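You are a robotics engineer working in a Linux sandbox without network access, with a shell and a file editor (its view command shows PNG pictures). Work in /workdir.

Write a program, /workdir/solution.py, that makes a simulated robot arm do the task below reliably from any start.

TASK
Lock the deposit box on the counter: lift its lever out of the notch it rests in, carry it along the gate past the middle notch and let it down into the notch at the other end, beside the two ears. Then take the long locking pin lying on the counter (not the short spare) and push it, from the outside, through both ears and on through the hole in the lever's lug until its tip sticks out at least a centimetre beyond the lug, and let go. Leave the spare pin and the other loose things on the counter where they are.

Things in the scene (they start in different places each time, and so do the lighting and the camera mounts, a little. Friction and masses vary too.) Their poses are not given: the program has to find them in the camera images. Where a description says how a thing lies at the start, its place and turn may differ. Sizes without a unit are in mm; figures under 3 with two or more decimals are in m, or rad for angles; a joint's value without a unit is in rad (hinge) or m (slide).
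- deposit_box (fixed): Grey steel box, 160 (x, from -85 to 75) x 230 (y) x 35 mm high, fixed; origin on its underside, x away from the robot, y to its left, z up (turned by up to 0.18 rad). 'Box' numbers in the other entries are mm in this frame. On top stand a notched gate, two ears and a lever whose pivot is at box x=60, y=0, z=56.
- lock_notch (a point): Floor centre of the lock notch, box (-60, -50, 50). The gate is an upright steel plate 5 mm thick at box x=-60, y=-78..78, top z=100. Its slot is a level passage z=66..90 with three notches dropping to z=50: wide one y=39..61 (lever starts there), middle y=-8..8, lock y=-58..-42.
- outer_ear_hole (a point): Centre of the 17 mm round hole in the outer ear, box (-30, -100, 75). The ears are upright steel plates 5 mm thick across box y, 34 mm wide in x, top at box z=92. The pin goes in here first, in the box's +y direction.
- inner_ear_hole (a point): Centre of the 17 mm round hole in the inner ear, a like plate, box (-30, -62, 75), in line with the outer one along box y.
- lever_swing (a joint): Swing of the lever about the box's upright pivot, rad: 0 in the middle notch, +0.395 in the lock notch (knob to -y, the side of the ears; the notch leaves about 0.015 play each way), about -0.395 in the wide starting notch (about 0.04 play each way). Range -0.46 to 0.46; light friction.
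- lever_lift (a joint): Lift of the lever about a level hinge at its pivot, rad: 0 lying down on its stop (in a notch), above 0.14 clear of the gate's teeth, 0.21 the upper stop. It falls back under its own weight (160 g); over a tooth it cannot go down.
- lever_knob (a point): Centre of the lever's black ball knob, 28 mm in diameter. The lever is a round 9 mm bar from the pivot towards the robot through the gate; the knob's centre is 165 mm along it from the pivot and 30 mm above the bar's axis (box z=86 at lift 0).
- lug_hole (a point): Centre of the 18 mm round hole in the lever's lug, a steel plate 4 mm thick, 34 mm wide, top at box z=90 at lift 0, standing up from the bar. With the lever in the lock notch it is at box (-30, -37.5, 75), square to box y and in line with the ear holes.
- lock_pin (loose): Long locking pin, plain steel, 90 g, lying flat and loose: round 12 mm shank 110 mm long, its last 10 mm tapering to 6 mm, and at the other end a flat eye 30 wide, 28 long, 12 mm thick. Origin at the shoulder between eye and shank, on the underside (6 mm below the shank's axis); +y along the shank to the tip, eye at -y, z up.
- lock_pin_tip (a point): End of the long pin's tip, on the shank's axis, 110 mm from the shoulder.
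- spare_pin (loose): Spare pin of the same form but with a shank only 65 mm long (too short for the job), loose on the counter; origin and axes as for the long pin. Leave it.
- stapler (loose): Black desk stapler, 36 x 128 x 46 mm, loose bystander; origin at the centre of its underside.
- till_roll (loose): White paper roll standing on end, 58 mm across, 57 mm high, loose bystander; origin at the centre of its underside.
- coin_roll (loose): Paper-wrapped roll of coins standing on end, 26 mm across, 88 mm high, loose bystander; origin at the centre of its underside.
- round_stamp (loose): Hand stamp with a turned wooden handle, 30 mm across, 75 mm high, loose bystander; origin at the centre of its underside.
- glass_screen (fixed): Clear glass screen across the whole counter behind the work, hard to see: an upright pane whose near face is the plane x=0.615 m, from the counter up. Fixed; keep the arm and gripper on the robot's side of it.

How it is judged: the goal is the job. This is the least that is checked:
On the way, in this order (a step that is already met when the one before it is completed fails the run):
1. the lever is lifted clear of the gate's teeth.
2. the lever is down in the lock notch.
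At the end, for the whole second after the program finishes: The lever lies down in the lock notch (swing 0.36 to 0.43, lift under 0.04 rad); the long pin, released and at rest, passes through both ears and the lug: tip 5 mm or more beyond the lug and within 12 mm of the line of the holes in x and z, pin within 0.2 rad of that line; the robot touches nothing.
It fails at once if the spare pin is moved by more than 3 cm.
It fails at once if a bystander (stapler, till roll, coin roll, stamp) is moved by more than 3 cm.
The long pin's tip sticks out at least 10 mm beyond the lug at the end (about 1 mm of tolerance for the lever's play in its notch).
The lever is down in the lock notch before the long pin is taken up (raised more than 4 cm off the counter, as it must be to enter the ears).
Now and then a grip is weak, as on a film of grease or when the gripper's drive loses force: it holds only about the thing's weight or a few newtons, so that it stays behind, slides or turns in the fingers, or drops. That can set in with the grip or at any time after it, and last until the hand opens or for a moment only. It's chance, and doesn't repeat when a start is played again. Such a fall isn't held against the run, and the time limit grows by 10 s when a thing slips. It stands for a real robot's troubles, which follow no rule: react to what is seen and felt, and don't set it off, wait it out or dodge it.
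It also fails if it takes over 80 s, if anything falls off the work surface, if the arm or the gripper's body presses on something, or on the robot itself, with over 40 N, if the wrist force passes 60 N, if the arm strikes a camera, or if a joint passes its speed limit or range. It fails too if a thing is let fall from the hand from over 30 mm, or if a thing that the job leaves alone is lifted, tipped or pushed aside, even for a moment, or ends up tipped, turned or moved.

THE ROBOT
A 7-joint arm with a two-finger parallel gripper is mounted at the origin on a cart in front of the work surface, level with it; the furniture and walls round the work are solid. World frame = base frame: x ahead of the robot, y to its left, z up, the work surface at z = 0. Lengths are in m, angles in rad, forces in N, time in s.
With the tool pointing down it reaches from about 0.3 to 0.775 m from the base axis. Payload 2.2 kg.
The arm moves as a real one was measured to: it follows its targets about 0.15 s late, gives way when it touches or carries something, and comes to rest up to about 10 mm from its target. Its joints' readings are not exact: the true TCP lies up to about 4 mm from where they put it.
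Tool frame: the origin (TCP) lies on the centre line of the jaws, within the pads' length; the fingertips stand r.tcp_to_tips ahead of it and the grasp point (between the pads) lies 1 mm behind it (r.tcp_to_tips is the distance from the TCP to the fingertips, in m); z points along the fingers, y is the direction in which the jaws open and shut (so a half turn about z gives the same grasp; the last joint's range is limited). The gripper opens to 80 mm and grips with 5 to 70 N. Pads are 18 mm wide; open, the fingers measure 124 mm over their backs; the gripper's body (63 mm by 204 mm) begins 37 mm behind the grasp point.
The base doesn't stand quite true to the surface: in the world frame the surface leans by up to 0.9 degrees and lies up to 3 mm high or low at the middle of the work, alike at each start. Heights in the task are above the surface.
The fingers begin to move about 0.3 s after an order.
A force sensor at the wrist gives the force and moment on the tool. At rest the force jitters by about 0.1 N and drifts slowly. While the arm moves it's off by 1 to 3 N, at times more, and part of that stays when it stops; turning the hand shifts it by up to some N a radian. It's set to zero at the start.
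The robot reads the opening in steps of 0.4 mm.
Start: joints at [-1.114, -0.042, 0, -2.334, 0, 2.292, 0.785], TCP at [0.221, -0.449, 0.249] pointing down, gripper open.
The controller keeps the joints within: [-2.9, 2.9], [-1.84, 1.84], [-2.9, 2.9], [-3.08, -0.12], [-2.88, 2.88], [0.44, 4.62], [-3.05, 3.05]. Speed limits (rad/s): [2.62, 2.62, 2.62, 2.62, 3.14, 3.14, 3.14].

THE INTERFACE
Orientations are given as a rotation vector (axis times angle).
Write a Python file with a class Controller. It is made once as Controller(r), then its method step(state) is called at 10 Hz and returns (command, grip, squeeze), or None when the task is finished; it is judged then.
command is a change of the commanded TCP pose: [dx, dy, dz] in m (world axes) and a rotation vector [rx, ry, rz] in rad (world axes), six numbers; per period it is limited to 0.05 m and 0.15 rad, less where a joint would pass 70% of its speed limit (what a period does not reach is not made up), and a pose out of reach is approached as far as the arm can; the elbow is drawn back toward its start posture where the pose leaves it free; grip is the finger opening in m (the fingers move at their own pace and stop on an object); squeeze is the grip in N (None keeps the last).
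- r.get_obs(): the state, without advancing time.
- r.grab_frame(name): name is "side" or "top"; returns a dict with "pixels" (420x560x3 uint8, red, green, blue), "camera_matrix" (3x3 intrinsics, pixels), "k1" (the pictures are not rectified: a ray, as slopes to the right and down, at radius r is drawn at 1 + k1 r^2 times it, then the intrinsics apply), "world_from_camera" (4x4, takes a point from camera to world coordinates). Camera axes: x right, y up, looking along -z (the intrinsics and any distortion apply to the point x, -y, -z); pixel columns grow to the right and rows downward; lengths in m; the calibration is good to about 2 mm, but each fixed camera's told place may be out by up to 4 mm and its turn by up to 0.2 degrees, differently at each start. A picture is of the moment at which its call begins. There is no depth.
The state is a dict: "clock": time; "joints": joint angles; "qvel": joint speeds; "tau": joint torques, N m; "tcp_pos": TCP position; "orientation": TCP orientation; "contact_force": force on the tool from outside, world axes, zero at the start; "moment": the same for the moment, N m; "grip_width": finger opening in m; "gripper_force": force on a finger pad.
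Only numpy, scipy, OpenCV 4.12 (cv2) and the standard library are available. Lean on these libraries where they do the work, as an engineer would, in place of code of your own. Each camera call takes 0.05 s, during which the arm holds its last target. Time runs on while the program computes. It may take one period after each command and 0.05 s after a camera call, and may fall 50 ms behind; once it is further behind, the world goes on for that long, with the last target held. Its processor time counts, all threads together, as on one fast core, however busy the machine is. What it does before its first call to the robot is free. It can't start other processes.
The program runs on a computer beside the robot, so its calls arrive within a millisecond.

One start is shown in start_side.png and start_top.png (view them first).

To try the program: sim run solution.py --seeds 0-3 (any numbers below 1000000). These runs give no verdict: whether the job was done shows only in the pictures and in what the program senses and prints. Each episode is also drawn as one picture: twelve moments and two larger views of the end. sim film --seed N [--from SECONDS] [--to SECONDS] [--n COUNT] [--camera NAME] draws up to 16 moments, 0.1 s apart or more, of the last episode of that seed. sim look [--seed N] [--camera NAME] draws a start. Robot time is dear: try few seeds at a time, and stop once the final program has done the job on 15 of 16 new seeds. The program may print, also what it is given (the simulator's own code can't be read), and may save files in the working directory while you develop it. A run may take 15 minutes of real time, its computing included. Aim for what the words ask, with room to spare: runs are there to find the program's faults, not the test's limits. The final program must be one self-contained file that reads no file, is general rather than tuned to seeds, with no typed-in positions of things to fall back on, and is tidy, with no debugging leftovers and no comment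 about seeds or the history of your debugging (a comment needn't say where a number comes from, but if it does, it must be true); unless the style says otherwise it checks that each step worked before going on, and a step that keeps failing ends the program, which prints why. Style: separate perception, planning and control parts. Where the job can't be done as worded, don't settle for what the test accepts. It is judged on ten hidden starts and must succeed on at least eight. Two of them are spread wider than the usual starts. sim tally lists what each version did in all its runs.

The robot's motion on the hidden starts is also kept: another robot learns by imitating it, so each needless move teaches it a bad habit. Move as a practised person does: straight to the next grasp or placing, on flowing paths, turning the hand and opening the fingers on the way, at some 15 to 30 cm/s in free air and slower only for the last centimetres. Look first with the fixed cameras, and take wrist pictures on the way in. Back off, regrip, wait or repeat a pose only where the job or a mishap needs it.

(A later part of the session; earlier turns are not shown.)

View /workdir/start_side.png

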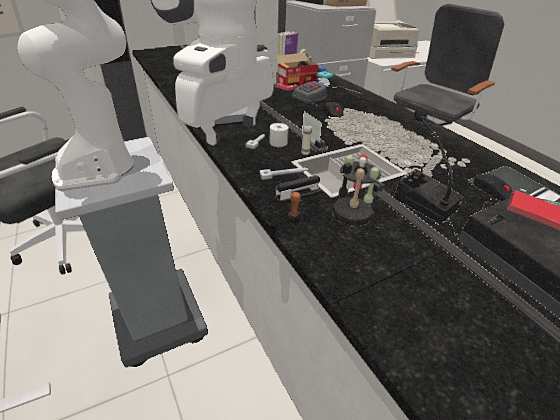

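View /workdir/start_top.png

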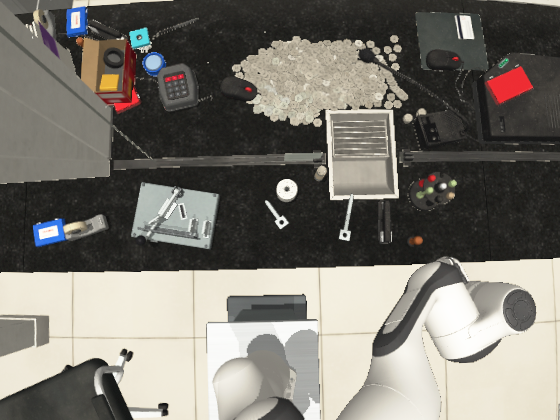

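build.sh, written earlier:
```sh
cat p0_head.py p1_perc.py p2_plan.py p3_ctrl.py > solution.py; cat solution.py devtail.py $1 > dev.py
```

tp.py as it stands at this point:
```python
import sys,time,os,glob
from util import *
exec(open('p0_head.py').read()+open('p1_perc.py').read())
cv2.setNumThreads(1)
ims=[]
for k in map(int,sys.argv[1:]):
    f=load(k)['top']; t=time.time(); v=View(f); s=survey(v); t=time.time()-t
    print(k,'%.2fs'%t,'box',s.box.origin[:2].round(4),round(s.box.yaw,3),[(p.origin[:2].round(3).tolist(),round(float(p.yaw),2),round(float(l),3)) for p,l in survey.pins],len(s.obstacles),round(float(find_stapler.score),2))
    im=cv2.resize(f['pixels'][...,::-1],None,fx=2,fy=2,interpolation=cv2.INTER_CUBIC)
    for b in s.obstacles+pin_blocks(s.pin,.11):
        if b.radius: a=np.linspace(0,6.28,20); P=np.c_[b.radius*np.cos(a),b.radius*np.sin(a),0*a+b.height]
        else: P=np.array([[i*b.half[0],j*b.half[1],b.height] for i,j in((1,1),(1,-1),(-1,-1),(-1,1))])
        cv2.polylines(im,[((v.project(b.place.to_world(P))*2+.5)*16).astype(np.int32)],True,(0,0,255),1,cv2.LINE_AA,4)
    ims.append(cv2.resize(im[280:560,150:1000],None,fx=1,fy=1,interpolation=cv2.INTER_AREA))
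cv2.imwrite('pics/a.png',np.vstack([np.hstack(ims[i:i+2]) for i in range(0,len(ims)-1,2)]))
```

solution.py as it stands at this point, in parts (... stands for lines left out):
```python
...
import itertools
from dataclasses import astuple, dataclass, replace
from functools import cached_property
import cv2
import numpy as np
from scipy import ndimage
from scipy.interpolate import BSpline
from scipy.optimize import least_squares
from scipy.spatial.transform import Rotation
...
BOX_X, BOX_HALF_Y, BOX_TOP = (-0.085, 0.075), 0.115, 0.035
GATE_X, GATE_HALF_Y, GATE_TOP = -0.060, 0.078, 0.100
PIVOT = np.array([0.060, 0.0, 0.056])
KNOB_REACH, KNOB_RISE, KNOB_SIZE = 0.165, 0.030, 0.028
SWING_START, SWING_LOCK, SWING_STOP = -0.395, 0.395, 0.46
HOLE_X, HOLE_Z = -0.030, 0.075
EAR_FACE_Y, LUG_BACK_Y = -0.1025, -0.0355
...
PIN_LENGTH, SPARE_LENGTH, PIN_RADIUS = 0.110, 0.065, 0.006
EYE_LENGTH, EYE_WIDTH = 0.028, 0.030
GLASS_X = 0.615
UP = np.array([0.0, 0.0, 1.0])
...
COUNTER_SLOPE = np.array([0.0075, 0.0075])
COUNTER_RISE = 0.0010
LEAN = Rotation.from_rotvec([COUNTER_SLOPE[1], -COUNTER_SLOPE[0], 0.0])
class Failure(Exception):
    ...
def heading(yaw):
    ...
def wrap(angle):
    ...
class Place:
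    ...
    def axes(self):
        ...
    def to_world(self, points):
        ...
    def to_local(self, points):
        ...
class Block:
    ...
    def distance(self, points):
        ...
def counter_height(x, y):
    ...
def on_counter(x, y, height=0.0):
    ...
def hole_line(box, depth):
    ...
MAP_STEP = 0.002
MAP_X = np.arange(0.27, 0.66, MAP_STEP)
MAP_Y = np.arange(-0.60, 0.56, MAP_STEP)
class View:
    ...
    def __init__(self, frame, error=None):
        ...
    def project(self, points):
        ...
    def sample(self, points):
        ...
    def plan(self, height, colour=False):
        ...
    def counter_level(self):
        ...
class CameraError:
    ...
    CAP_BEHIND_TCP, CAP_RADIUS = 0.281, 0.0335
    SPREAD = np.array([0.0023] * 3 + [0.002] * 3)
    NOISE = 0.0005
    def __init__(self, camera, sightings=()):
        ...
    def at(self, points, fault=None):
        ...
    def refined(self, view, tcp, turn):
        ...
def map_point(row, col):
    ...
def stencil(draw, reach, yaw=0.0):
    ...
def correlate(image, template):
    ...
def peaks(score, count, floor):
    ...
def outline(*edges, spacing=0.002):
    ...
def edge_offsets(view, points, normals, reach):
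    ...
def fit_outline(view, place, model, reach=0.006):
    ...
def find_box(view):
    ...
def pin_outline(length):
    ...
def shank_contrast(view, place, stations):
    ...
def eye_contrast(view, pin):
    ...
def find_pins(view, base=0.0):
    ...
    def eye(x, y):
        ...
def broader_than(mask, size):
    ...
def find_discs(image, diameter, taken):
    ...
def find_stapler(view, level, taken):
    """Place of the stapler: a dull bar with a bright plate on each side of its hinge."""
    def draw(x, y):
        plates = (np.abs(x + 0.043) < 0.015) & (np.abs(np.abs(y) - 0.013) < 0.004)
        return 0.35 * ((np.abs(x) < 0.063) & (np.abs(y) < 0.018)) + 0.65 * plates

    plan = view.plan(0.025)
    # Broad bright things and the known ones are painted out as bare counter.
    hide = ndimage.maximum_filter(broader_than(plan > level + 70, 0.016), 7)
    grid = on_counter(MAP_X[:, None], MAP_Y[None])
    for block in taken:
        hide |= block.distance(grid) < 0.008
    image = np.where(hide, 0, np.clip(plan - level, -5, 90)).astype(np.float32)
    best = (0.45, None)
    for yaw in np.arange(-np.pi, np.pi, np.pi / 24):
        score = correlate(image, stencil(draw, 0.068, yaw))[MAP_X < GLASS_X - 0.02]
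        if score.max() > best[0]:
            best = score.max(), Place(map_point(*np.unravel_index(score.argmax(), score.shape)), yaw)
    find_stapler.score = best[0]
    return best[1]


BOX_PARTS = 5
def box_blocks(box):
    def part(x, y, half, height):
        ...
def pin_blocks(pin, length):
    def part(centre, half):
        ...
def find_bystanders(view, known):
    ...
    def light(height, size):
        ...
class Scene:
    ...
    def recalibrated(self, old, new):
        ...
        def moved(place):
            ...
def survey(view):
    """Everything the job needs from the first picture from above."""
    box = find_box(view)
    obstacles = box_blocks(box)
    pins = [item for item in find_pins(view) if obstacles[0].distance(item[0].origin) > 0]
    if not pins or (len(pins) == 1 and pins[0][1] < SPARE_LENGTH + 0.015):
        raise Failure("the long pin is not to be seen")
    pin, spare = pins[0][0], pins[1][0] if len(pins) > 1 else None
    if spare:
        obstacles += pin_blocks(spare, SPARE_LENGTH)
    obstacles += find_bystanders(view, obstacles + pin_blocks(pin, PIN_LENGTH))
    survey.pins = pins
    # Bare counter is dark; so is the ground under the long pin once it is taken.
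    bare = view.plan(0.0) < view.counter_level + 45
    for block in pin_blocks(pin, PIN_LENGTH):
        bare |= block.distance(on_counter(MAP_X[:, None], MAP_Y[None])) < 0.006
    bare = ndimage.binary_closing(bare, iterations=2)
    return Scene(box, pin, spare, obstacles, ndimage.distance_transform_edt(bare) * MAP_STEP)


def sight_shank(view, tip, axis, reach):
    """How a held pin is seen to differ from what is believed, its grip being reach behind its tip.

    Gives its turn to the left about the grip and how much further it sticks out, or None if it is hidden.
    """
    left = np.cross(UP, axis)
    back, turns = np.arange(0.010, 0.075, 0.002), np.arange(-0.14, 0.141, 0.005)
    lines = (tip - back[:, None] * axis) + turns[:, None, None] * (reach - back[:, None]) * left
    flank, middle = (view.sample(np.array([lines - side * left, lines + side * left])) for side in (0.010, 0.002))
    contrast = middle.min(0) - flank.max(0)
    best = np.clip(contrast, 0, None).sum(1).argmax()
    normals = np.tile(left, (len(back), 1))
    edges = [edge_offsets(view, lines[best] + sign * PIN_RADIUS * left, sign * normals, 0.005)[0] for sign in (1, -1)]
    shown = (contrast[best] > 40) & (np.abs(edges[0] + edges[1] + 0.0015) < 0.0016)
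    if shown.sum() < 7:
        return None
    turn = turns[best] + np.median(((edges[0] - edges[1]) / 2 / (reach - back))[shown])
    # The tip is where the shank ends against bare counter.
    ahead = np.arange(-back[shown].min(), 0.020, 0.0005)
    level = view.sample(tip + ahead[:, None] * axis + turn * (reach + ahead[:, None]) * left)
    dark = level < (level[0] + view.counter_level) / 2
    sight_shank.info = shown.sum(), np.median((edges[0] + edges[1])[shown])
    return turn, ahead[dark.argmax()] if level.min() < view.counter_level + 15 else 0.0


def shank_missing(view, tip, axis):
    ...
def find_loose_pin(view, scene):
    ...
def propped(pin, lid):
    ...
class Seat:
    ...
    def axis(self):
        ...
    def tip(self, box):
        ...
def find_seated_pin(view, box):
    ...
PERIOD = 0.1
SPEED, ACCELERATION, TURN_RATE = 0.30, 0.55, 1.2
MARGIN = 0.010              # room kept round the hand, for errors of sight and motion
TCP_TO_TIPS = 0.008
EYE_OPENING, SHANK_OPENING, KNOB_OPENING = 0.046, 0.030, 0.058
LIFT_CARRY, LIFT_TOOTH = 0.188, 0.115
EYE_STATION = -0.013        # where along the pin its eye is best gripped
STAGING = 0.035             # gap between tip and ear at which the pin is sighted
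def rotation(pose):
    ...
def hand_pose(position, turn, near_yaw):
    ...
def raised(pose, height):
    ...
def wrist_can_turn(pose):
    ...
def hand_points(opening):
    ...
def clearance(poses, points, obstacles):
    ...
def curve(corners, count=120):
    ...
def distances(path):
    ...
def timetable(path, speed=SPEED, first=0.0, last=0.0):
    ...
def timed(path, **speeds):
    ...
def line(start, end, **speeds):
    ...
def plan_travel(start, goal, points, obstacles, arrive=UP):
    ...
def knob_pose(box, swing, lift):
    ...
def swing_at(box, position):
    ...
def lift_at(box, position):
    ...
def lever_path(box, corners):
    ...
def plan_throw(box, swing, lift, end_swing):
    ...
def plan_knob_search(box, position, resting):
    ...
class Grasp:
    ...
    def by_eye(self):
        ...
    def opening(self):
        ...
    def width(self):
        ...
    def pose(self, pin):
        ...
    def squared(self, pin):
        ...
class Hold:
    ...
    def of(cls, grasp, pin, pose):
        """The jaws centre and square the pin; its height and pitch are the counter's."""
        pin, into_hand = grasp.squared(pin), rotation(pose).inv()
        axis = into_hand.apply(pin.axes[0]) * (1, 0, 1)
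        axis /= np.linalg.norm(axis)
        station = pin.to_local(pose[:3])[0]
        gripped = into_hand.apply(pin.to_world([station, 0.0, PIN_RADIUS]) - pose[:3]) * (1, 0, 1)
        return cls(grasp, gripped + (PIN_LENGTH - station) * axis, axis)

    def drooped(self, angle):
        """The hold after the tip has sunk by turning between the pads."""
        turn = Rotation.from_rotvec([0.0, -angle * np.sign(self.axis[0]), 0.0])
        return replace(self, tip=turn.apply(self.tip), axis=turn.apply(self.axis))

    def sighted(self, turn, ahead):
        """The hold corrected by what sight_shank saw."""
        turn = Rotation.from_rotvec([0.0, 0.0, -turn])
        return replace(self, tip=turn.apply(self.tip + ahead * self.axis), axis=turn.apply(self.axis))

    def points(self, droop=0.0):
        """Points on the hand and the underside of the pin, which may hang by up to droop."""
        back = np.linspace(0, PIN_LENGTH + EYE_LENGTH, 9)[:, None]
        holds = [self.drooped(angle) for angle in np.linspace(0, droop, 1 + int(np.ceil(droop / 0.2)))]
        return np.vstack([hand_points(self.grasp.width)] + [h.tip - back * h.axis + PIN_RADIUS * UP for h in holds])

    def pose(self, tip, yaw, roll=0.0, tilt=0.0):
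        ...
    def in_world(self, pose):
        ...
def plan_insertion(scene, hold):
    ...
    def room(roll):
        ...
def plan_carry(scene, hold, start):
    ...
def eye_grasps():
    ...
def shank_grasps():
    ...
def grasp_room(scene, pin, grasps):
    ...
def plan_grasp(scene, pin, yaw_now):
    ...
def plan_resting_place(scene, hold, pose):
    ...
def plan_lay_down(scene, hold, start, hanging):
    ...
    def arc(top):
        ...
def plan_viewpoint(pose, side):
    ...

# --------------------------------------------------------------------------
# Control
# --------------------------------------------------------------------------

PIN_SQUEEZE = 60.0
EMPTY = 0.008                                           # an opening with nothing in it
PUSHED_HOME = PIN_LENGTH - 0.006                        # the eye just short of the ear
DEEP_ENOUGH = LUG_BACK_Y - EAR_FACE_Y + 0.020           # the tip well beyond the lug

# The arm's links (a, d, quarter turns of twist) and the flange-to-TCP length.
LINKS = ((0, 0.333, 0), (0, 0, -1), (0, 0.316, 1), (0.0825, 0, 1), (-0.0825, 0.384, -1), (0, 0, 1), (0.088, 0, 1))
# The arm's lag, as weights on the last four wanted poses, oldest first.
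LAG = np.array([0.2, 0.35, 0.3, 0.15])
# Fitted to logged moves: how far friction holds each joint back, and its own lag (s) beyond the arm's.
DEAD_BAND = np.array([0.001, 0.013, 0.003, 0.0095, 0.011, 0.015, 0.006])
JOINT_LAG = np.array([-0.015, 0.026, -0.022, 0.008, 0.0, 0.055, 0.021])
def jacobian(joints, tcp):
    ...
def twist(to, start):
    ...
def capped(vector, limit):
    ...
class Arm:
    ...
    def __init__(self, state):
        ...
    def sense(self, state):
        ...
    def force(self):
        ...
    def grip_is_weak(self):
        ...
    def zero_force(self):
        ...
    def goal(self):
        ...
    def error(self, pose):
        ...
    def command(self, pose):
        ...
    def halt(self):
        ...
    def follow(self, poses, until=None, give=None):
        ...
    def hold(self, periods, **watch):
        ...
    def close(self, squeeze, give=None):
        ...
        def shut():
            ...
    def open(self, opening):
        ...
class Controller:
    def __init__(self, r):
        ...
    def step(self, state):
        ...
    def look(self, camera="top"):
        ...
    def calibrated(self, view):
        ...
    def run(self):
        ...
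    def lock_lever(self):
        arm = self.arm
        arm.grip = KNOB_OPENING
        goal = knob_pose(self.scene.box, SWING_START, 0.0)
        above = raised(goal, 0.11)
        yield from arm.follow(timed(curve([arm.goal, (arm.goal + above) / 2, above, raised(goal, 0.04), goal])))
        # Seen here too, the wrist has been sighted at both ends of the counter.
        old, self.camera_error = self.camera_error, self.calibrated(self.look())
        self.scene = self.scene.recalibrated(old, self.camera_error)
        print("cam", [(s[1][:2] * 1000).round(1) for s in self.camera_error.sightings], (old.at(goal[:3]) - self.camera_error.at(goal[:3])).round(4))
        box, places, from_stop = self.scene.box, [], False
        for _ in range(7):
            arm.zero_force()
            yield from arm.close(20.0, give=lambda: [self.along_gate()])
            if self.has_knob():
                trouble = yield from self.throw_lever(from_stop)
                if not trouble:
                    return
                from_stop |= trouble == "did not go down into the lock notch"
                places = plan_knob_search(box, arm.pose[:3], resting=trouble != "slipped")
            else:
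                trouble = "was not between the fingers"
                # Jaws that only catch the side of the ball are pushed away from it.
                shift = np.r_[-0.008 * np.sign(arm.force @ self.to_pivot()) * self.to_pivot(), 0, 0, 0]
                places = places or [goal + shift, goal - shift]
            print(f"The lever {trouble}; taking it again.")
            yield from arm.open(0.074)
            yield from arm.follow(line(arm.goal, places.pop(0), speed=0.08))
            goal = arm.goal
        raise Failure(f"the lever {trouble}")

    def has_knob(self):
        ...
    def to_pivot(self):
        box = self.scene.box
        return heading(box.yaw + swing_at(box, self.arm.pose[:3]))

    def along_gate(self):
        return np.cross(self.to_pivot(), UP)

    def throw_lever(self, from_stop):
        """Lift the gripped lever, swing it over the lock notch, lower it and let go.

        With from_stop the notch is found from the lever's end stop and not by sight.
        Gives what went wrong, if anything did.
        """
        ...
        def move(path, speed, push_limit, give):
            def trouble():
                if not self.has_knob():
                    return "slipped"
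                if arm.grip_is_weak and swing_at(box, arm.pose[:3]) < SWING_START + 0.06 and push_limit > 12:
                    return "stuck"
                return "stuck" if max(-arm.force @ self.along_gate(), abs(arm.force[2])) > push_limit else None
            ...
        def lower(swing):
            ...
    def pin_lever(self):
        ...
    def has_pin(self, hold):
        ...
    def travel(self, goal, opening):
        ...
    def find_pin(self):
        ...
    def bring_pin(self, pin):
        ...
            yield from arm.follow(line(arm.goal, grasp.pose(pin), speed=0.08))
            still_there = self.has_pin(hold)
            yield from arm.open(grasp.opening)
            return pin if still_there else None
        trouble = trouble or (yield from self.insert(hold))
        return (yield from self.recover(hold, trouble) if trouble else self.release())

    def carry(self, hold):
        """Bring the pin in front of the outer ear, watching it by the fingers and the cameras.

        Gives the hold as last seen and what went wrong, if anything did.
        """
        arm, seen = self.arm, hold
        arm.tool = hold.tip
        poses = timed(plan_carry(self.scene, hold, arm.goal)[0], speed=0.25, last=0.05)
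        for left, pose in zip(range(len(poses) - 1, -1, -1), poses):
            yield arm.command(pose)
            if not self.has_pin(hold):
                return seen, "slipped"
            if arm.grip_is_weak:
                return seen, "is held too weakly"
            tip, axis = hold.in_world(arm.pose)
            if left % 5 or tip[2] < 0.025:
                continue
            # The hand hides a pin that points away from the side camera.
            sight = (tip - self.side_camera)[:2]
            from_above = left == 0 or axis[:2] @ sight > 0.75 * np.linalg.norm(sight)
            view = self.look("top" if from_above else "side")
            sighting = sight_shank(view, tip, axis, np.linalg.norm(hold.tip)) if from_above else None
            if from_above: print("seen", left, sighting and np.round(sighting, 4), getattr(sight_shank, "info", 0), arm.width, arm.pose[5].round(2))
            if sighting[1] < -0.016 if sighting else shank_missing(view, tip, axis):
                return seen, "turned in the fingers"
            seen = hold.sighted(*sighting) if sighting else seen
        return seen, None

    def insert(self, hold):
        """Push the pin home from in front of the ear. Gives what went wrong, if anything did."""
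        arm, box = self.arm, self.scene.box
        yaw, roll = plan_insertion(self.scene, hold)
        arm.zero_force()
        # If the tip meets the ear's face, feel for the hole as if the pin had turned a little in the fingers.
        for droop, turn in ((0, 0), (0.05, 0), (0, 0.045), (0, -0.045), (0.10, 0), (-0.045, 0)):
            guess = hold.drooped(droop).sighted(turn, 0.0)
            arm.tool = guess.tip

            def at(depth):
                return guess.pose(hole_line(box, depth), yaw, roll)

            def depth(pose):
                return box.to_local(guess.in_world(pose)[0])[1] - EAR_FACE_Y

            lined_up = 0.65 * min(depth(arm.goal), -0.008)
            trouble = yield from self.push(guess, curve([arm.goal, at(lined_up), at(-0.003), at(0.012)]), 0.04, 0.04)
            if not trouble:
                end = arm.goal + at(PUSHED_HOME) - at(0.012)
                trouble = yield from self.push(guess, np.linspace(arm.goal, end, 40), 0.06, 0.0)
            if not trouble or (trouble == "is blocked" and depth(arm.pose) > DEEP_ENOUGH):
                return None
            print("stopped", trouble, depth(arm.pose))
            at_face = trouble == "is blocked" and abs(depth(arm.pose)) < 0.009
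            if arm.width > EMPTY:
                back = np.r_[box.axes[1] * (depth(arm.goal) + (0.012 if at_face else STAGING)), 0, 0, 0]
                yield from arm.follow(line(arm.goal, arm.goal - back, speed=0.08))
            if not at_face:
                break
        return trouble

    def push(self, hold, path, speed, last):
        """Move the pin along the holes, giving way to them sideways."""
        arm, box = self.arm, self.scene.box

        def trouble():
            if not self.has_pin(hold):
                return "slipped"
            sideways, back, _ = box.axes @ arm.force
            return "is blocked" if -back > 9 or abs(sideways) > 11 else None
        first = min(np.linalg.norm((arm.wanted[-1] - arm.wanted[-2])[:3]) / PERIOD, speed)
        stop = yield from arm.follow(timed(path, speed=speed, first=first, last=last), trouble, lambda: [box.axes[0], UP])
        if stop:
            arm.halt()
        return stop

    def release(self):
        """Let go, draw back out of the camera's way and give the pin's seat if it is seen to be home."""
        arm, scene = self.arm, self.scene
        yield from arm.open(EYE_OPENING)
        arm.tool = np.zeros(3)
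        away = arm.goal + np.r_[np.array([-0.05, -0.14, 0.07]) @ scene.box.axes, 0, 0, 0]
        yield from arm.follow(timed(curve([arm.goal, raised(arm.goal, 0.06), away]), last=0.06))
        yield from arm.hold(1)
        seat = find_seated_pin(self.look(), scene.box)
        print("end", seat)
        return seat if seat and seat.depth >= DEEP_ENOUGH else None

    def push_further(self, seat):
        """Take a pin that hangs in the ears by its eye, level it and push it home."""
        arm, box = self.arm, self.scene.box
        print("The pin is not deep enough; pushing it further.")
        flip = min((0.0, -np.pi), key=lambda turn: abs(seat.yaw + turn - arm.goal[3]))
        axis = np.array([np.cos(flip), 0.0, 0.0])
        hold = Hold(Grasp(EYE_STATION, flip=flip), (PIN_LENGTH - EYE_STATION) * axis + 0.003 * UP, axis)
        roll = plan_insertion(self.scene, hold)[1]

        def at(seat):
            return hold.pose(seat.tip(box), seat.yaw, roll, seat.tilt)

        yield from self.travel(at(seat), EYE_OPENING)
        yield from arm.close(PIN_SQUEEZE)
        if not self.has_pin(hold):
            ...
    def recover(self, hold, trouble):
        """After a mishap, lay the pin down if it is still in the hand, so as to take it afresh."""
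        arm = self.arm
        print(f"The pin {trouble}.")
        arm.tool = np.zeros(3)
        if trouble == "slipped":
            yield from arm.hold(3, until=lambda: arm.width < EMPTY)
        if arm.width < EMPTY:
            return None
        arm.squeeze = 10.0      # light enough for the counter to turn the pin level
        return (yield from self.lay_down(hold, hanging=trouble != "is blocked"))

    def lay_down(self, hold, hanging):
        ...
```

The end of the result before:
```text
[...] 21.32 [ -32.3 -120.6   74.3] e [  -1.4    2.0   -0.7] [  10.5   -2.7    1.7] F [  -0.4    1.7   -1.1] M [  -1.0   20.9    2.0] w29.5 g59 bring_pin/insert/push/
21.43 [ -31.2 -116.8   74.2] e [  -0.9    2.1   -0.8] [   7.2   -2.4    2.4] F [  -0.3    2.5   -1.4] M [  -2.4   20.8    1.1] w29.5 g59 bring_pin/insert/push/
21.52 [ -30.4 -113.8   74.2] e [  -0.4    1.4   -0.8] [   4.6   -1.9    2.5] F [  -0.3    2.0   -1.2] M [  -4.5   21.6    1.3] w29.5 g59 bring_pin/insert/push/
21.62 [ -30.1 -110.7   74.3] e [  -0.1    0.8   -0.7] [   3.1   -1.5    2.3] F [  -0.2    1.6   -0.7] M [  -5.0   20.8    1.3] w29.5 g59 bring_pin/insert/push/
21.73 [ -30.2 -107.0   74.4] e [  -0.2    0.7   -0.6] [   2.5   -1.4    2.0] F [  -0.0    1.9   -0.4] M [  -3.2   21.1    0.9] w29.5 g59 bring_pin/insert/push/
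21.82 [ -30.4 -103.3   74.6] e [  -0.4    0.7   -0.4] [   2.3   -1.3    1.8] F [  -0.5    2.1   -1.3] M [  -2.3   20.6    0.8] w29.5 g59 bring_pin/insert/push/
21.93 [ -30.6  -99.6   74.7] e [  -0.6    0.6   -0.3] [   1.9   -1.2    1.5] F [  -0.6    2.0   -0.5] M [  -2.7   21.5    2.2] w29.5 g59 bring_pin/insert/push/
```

```bash
cd /workdir; cp p3_ctrl.py p3_old.py; cat > ed.py <<'E'
def sub(f,a,b):
    s=open(f).read(); assert s.count(a)==1,(f,a,s.count(a)); open(f,'w').write(s.replace(a,b))
def between(f,a,b,new):
    s=open(f).read(); i=s.index(a); j=s.index(b,i); open(f,'w').write(s[:i]+new+s[j:])
E
cat > e1.py <<'E'
from ed import *
c='p3_ctrl.py'; p='p2_plan.py'; v='p1_perc.py'
between(c,'    def carry(self, hold):','    def push(self, hold, path',
'''    def carry(self, hold):
        """Bring the pin in front of the outer ear, watching it by the fingers and the cameras.

        Gives the hold as last seen and what went wrong, if anything did.
        """
        arm, seen = self.arm, hold
        arm.tool = hold.tip
        poses = timed(plan_carry(self.scene, hold, arm.goal)[0], speed=0.25, last=0.05)
        for left, pose in zip(range(len(poses) - 1, -1, -1), poses):
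            yield arm.command(pose)
            if not self.has_pin(hold):
                return seen, "slipped"
            if arm.grip_is_weak:
                return seen, "is held too weakly"
            tip, axis = hold.in_world(arm.pose)
            if left % 5 or tip[2] < 0.025:
                continue
            # The hand hides a pin that points away from the side camera.
            sight = (tip - self.side_camera)[:2]
            from_above = left == 0 or axis[:2] @ sight > 0.75 * np.linalg.norm(sight)
            hanging, sighting = self.watch_pin(hold, "top" if from_above else "side")
            if hanging:
                return seen, "turned in the fingers"
            seen = hold.sighted(*sighting) if sighting else seen
        return seen, None

    def watch_pin(self, hold, camera):
        """Whether the held pin is seen to hang down, and its sighting from above if there is one."""
        view, (tip, axis) = self.look(camera), hold.in_world(self.arm.pose)
        sighting = sight_shank(view, tip, axis, np.linalg.norm(hold.tip)) if camera == "top" else None
        return sighting[1] < -0.016 if sighting else shank_missing(view, tip, axis), sighting

    def depth(self, hold, pose):
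        """How far past the outer ear's face the tip is with the hand at a pose."""
        return self.scene.box.to_local(hold.in_world(pose)[0])[1] - EAR_FACE_Y

    def insert(self, hold):
        """Push the pin home from in front of the ear. Gives what went wrong, if anything did."""
        arm = self.arm
        # Should the hole not be found, try again a little to either side of it.
        for aside in (0.0, 0.05, -0.05):
            trouble = yield from self.thread(hold.sighted(aside, 0.0).drooped(-0.6 * abs(aside)))
            if not trouble or arm.width < EMPTY:
                break
            back = np.r_[self.scene.box.axes[1] * (self.depth(hold, arm.goal) + STAGING), 0, 0, 0]
            yield from arm.follow(line(arm.goal, arm.goal - back, speed=0.08))
            if trouble != "misses the hole" or self.watch_pin(hold, "top")[0]:
                break
        return trouble

    def thread(self, hold):
        """One try at the holes. Gives what went wrong, if anything did."""
        arm, box = self.arm, self.scene.box
        yaw, roll = plan_insertion(self.scene, hold)

        def at(depth):
            return hold.pose(hole_line(box, depth), yaw, roll)

        arm.tool = hold.tip
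        arm.zero_force()
        lined_up = 0.65 * min(self.depth(hold, arm.goal), -0.008)
        trouble = yield from self.push(hold, curve([arm.goal, at(lined_up), at(-0.003), at(ENTERED)]), 0.04, 0.04)
        if trouble == "is blocked" and abs(self.depth(hold, arm.pose)) < 0.009:
            print("The tip is against the ear; feeling for the hole.")
            hold = yield from self.feel_for_hole(hold)
            if not hold:
                return "misses the hole"
            arm.tool = hold.tip
            levelling = curve([arm.goal, arm.goal + np.r_[0.008 * box.axes[1], 0, 0, 0], at(ENTERED)])
            trouble = yield from self.push(hold, levelling, 0.025, 0.02)
        if not trouble:
            home = arm.goal + at(PUSHED_HOME) - at(ENTERED)
            trouble = yield from self.push(hold, np.linspace(arm.goal, home, 40), 0.06, 0.0)
        return None if trouble == "is blocked" and self.depth(hold, arm.pose) > DEEP_ENOUGH else trouble

    def feel_for_hole(self, hold):
        """Slide the tip up the ear's face until it goes in; gives the hold that explains this, or None.

        A pin that has sunk a little in the fingers looks unchanged from above,
        so its tip lies further down the top camera's line of sight.
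        """
        arm, box = self.arm, self.scene.box
        inward, upward = box.axes[1], self.camera_error.camera - hole_line(box, 0.0)
        upward = capped(upward - inward * (upward @ inward), 0.036)
        depths = [self.depth(hold, arm.pose)]

        def gone_in():
            depths.append(self.depth(hold, arm.pose))
            return depths[-1] > max(np.median(depths) + 0.002, depths[0])
        slide = line(arm.goal, arm.goal + np.r_[upward + 0.008 * inward, 0, 0, 0], speed=0.02)
        found = yield from arm.follow(slide, gone_in, lambda: [inward])
        arm.halt()
        if not found or not self.has_pin(hold):
            return None
        return hold.aimed(arm.pose, hole_line(box, depths[-1]))

''')
sub(c,'''PUSHED_HOME = ''','''ENTERED = 0.012                                         # the taper through the outer ear
PUSHED_HOME = ''')
sub(c,'hanging=trouble != "is blocked"','hanging=True')
sub(c,'''                if arm.grip_is_weak and swing_at(box, arm.pose[:3]) < SWING_START + 0.06 and push_limit > 12:
                    return "stuck"
''','''                if arm.grip_is_weak and lift_at(box, arm.pose[:3]) < 0.05 and swing_at(box, arm.pose[:3]) < 0.2:
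                    return "is held too weakly"
''')
import re
s=open(c).read()
s=re.sub(r'\n *print\("(cam|lever|found|grasp|end|lay)",.*','',s)
s=s.replace("# The arm's links (a, d, quarter turns of twist) and the flange-to-TCP length.","# The arm's links as (a, d, quarter turns of twist).")
open(c,'w').write(s)
sub(p,'''    def points(self, droop=0.0):''','''    def aimed(self, pose, tip):
        """The hold with the pin turned in the fingers towards where its tip is known to be."""
        turn = Rotation.align_vectors([rotation(pose).inv().apply(tip - pose[:3])], [self.tip])[0]
        return replace(self, tip=turn.apply(self.tip), axis=turn.apply(self.axis))

    def points(self, droop=0.0):''')
between(p,'    def drooped(self, angle):','    def points(self, droop','''    def turned(self, turn):
        return replace(self, tip=turn.apply(self.tip), axis=turn.apply(self.axis))

    def drooped(self, angle):
        """The hold after the tip has sunk by turning between the pads."""
        return self.turned(Rotation.from_rotvec([0.0, -angle * np.sign(self.axis[0]), 0.0]))

    def sighted(self, turn, ahead):
        """The hold corrected by what sight_shank saw."""
        return replace(self, tip=self.tip + ahead * self.axis).turned(Rotation.from_rotvec([0.0, 0.0, -turn]))

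    def aimed(self, pose, tip):
        """The hold with the pin turned towards where its tip is known to be."""
        return self.turned(Rotation.align_vectors([rotation(pose).inv().apply(tip - pose[:3])], [self.tip])[0])

''')
sub(p,'"""The jaws centre and square the pin; its height and pitch are the counter\'s."""','"""The hold on a lying pin: the jaws centre and square it, but leave its height and tilt."""')
sub(v,'    find_stapler.score = best[0]\n','')
sub(v,'    survey.pins = pins\n','')
sub(v,'    sight_shank.info = shown.sum(), np.median((edges[0] + edges[1])[shown])\n','')
E
python3 e1.py && sh build.sh && grep -n "print(" solution.py
cat > inj.py <<'E'
# fault injection: the kind is picked by the order in which episodes start
_B2=Controller
KINDS=open('kinds.txt').read().split()
class Controller(_B2):
    def __init__(s,r):
        super().__init__(r); s.done=False; s.fake=0; s.n=0; s.greasy=False
        k=0
        while True:
            try: open(f'logs/claim{k}','x'); break
            except FileExistsError: k+=1
        s.kind,*a=KINDS[k].split(':'); s.args=[float(x) for x in a]; print('inject',KINDS[k])
    def insert(s,hold):
        if s.kind=='droop' and not s.done: s.done=True; hold=hold.drooped(-s.args[0])
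        if s.kind=='aside' and not s.done: s.done=True; hold=hold.sighted(s.args[0],0)
        return (yield from super().insert(hold))
    def step(s,st):
        if s.fake and s.kind in('loose','pushloose'):
            st=dict(st); st['gripper_force']=60.0
        out=super().step(st)
        if out is None: return None
        cmd,grip,sq=out; a=s.arm
        g=s.job; names=[]
        while g is not None and hasattr(g,'gi_code'): names.append(g.gi_code.co_name); g=g.gi_yieldfrom
        if not s.done:
            if s.kind=='lever' and 'throw_lever' in names and swing_at(s.scene.box,a.pose[:3])>s.args[0] and lift_at(s.scene.box,a.pose[:3])>.1: s.done=True; s.fake=3; s.w=0.034
            if s.kind in('loose','drop') and 'carry' in names:
                s.n+=1
                if s.n>=s.args[0]: s.done=True; s.fake=int(s.args[1]); s.w=s.args[2]
            if s.kind=='pushloose' and 'push' in names and s.scene.box.to_local(a.pose[:3]+rotation(a.pose).apply(a.tool))[1]-EAR_FACE_Y>s.args[0]:
                s.done=True; s.fake=int(s.args[1]); s.w=s.args[2]
            if s.done: print('at',st['clock'])
        if s.fake:
            s.fake-=1
            if grip>0: s.fake=0
            elif s.w: grip=s.w
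            else: sq=5.0
        return cmd,grip,sq
E
cat > inj.sh <<'E'
rm -f logs/claim*; seeds=$1; shift; echo "$@" > kinds.txt; sh build.sh inj.py; sim run dev.py --seeds $seeds | grep -v drawn; sim tally | tail -2
E
sh inj.sh 101,0,1,5 droop:0.15 droop:0.08 droop:0.25 aside:0.065
```

```text
1049:            print(f"Stopped: {failure}.")
1066:        print("The box is locked.")
1094:            print(f"The lever {trouble}; taking it again.")
1204:            print("The fingers missed the pin.")
1210:            print(f"The pin {trouble}; taking it again.")
1281:            print("The tip is against the ear; feeling for the hole.")
1343:        print("The pin is not deep enough; pushing it further.")
1368:        print(f"The pin {trouble}.")
seed 101: ran (31.98 s, 0.93 s of it while the program computed)
  peaks (forces smoothed over 0.04 s; joint_speed as a share of its limit): {'wrist_N': 16.08, 'joint_speed': 0.69}
  printed:
    log 18
    inject droop:0.15
    The pin is blocked.
    The box is locked.
seed 0: ran (31.18 s, 0.88 s of it while the program computed)
  peaks (forces smoothed over 0.04 s; joint_speed as a share of its limit): {'wrist_N': 14.11, 'joint_speed': 0.37}
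  printed:
    log 19
    inject droop:0.08
    The pin is blocked.
    The box is locked.
seed 1: ran (34.14 s, 0.84 s of it while the program computed)
  peaks (forces smoothed over 0.04 s; joint_speed as a share of its limit): {'wrist_N': 16.84, 'joint_speed': 0.68}
  printed:
    log 20
    inject droop:0.25
    The pin is blocked.
    The box is locked.
seed 5: ran (27.85 s, 0.8 s of it while the program computed)
  peaks (forces smoothed over 0.04 s; joint_speed as a share of its limit): {'wrist_N': 12.72, 'joint_speed': 0.36}
  printed:
    log 21
    inject aside:0.065
    The pin is blocked.
    The pin is held too weakly; taking it again.
    The box is locked.
4 run
version 11, dev.py: 4 runs, on seeds 0-1,5,101; peak wrist force 17 N, highest fall 1 mm, largest shift of a thing to be left alone 0 mm
The program as it stands hasn't run.
```

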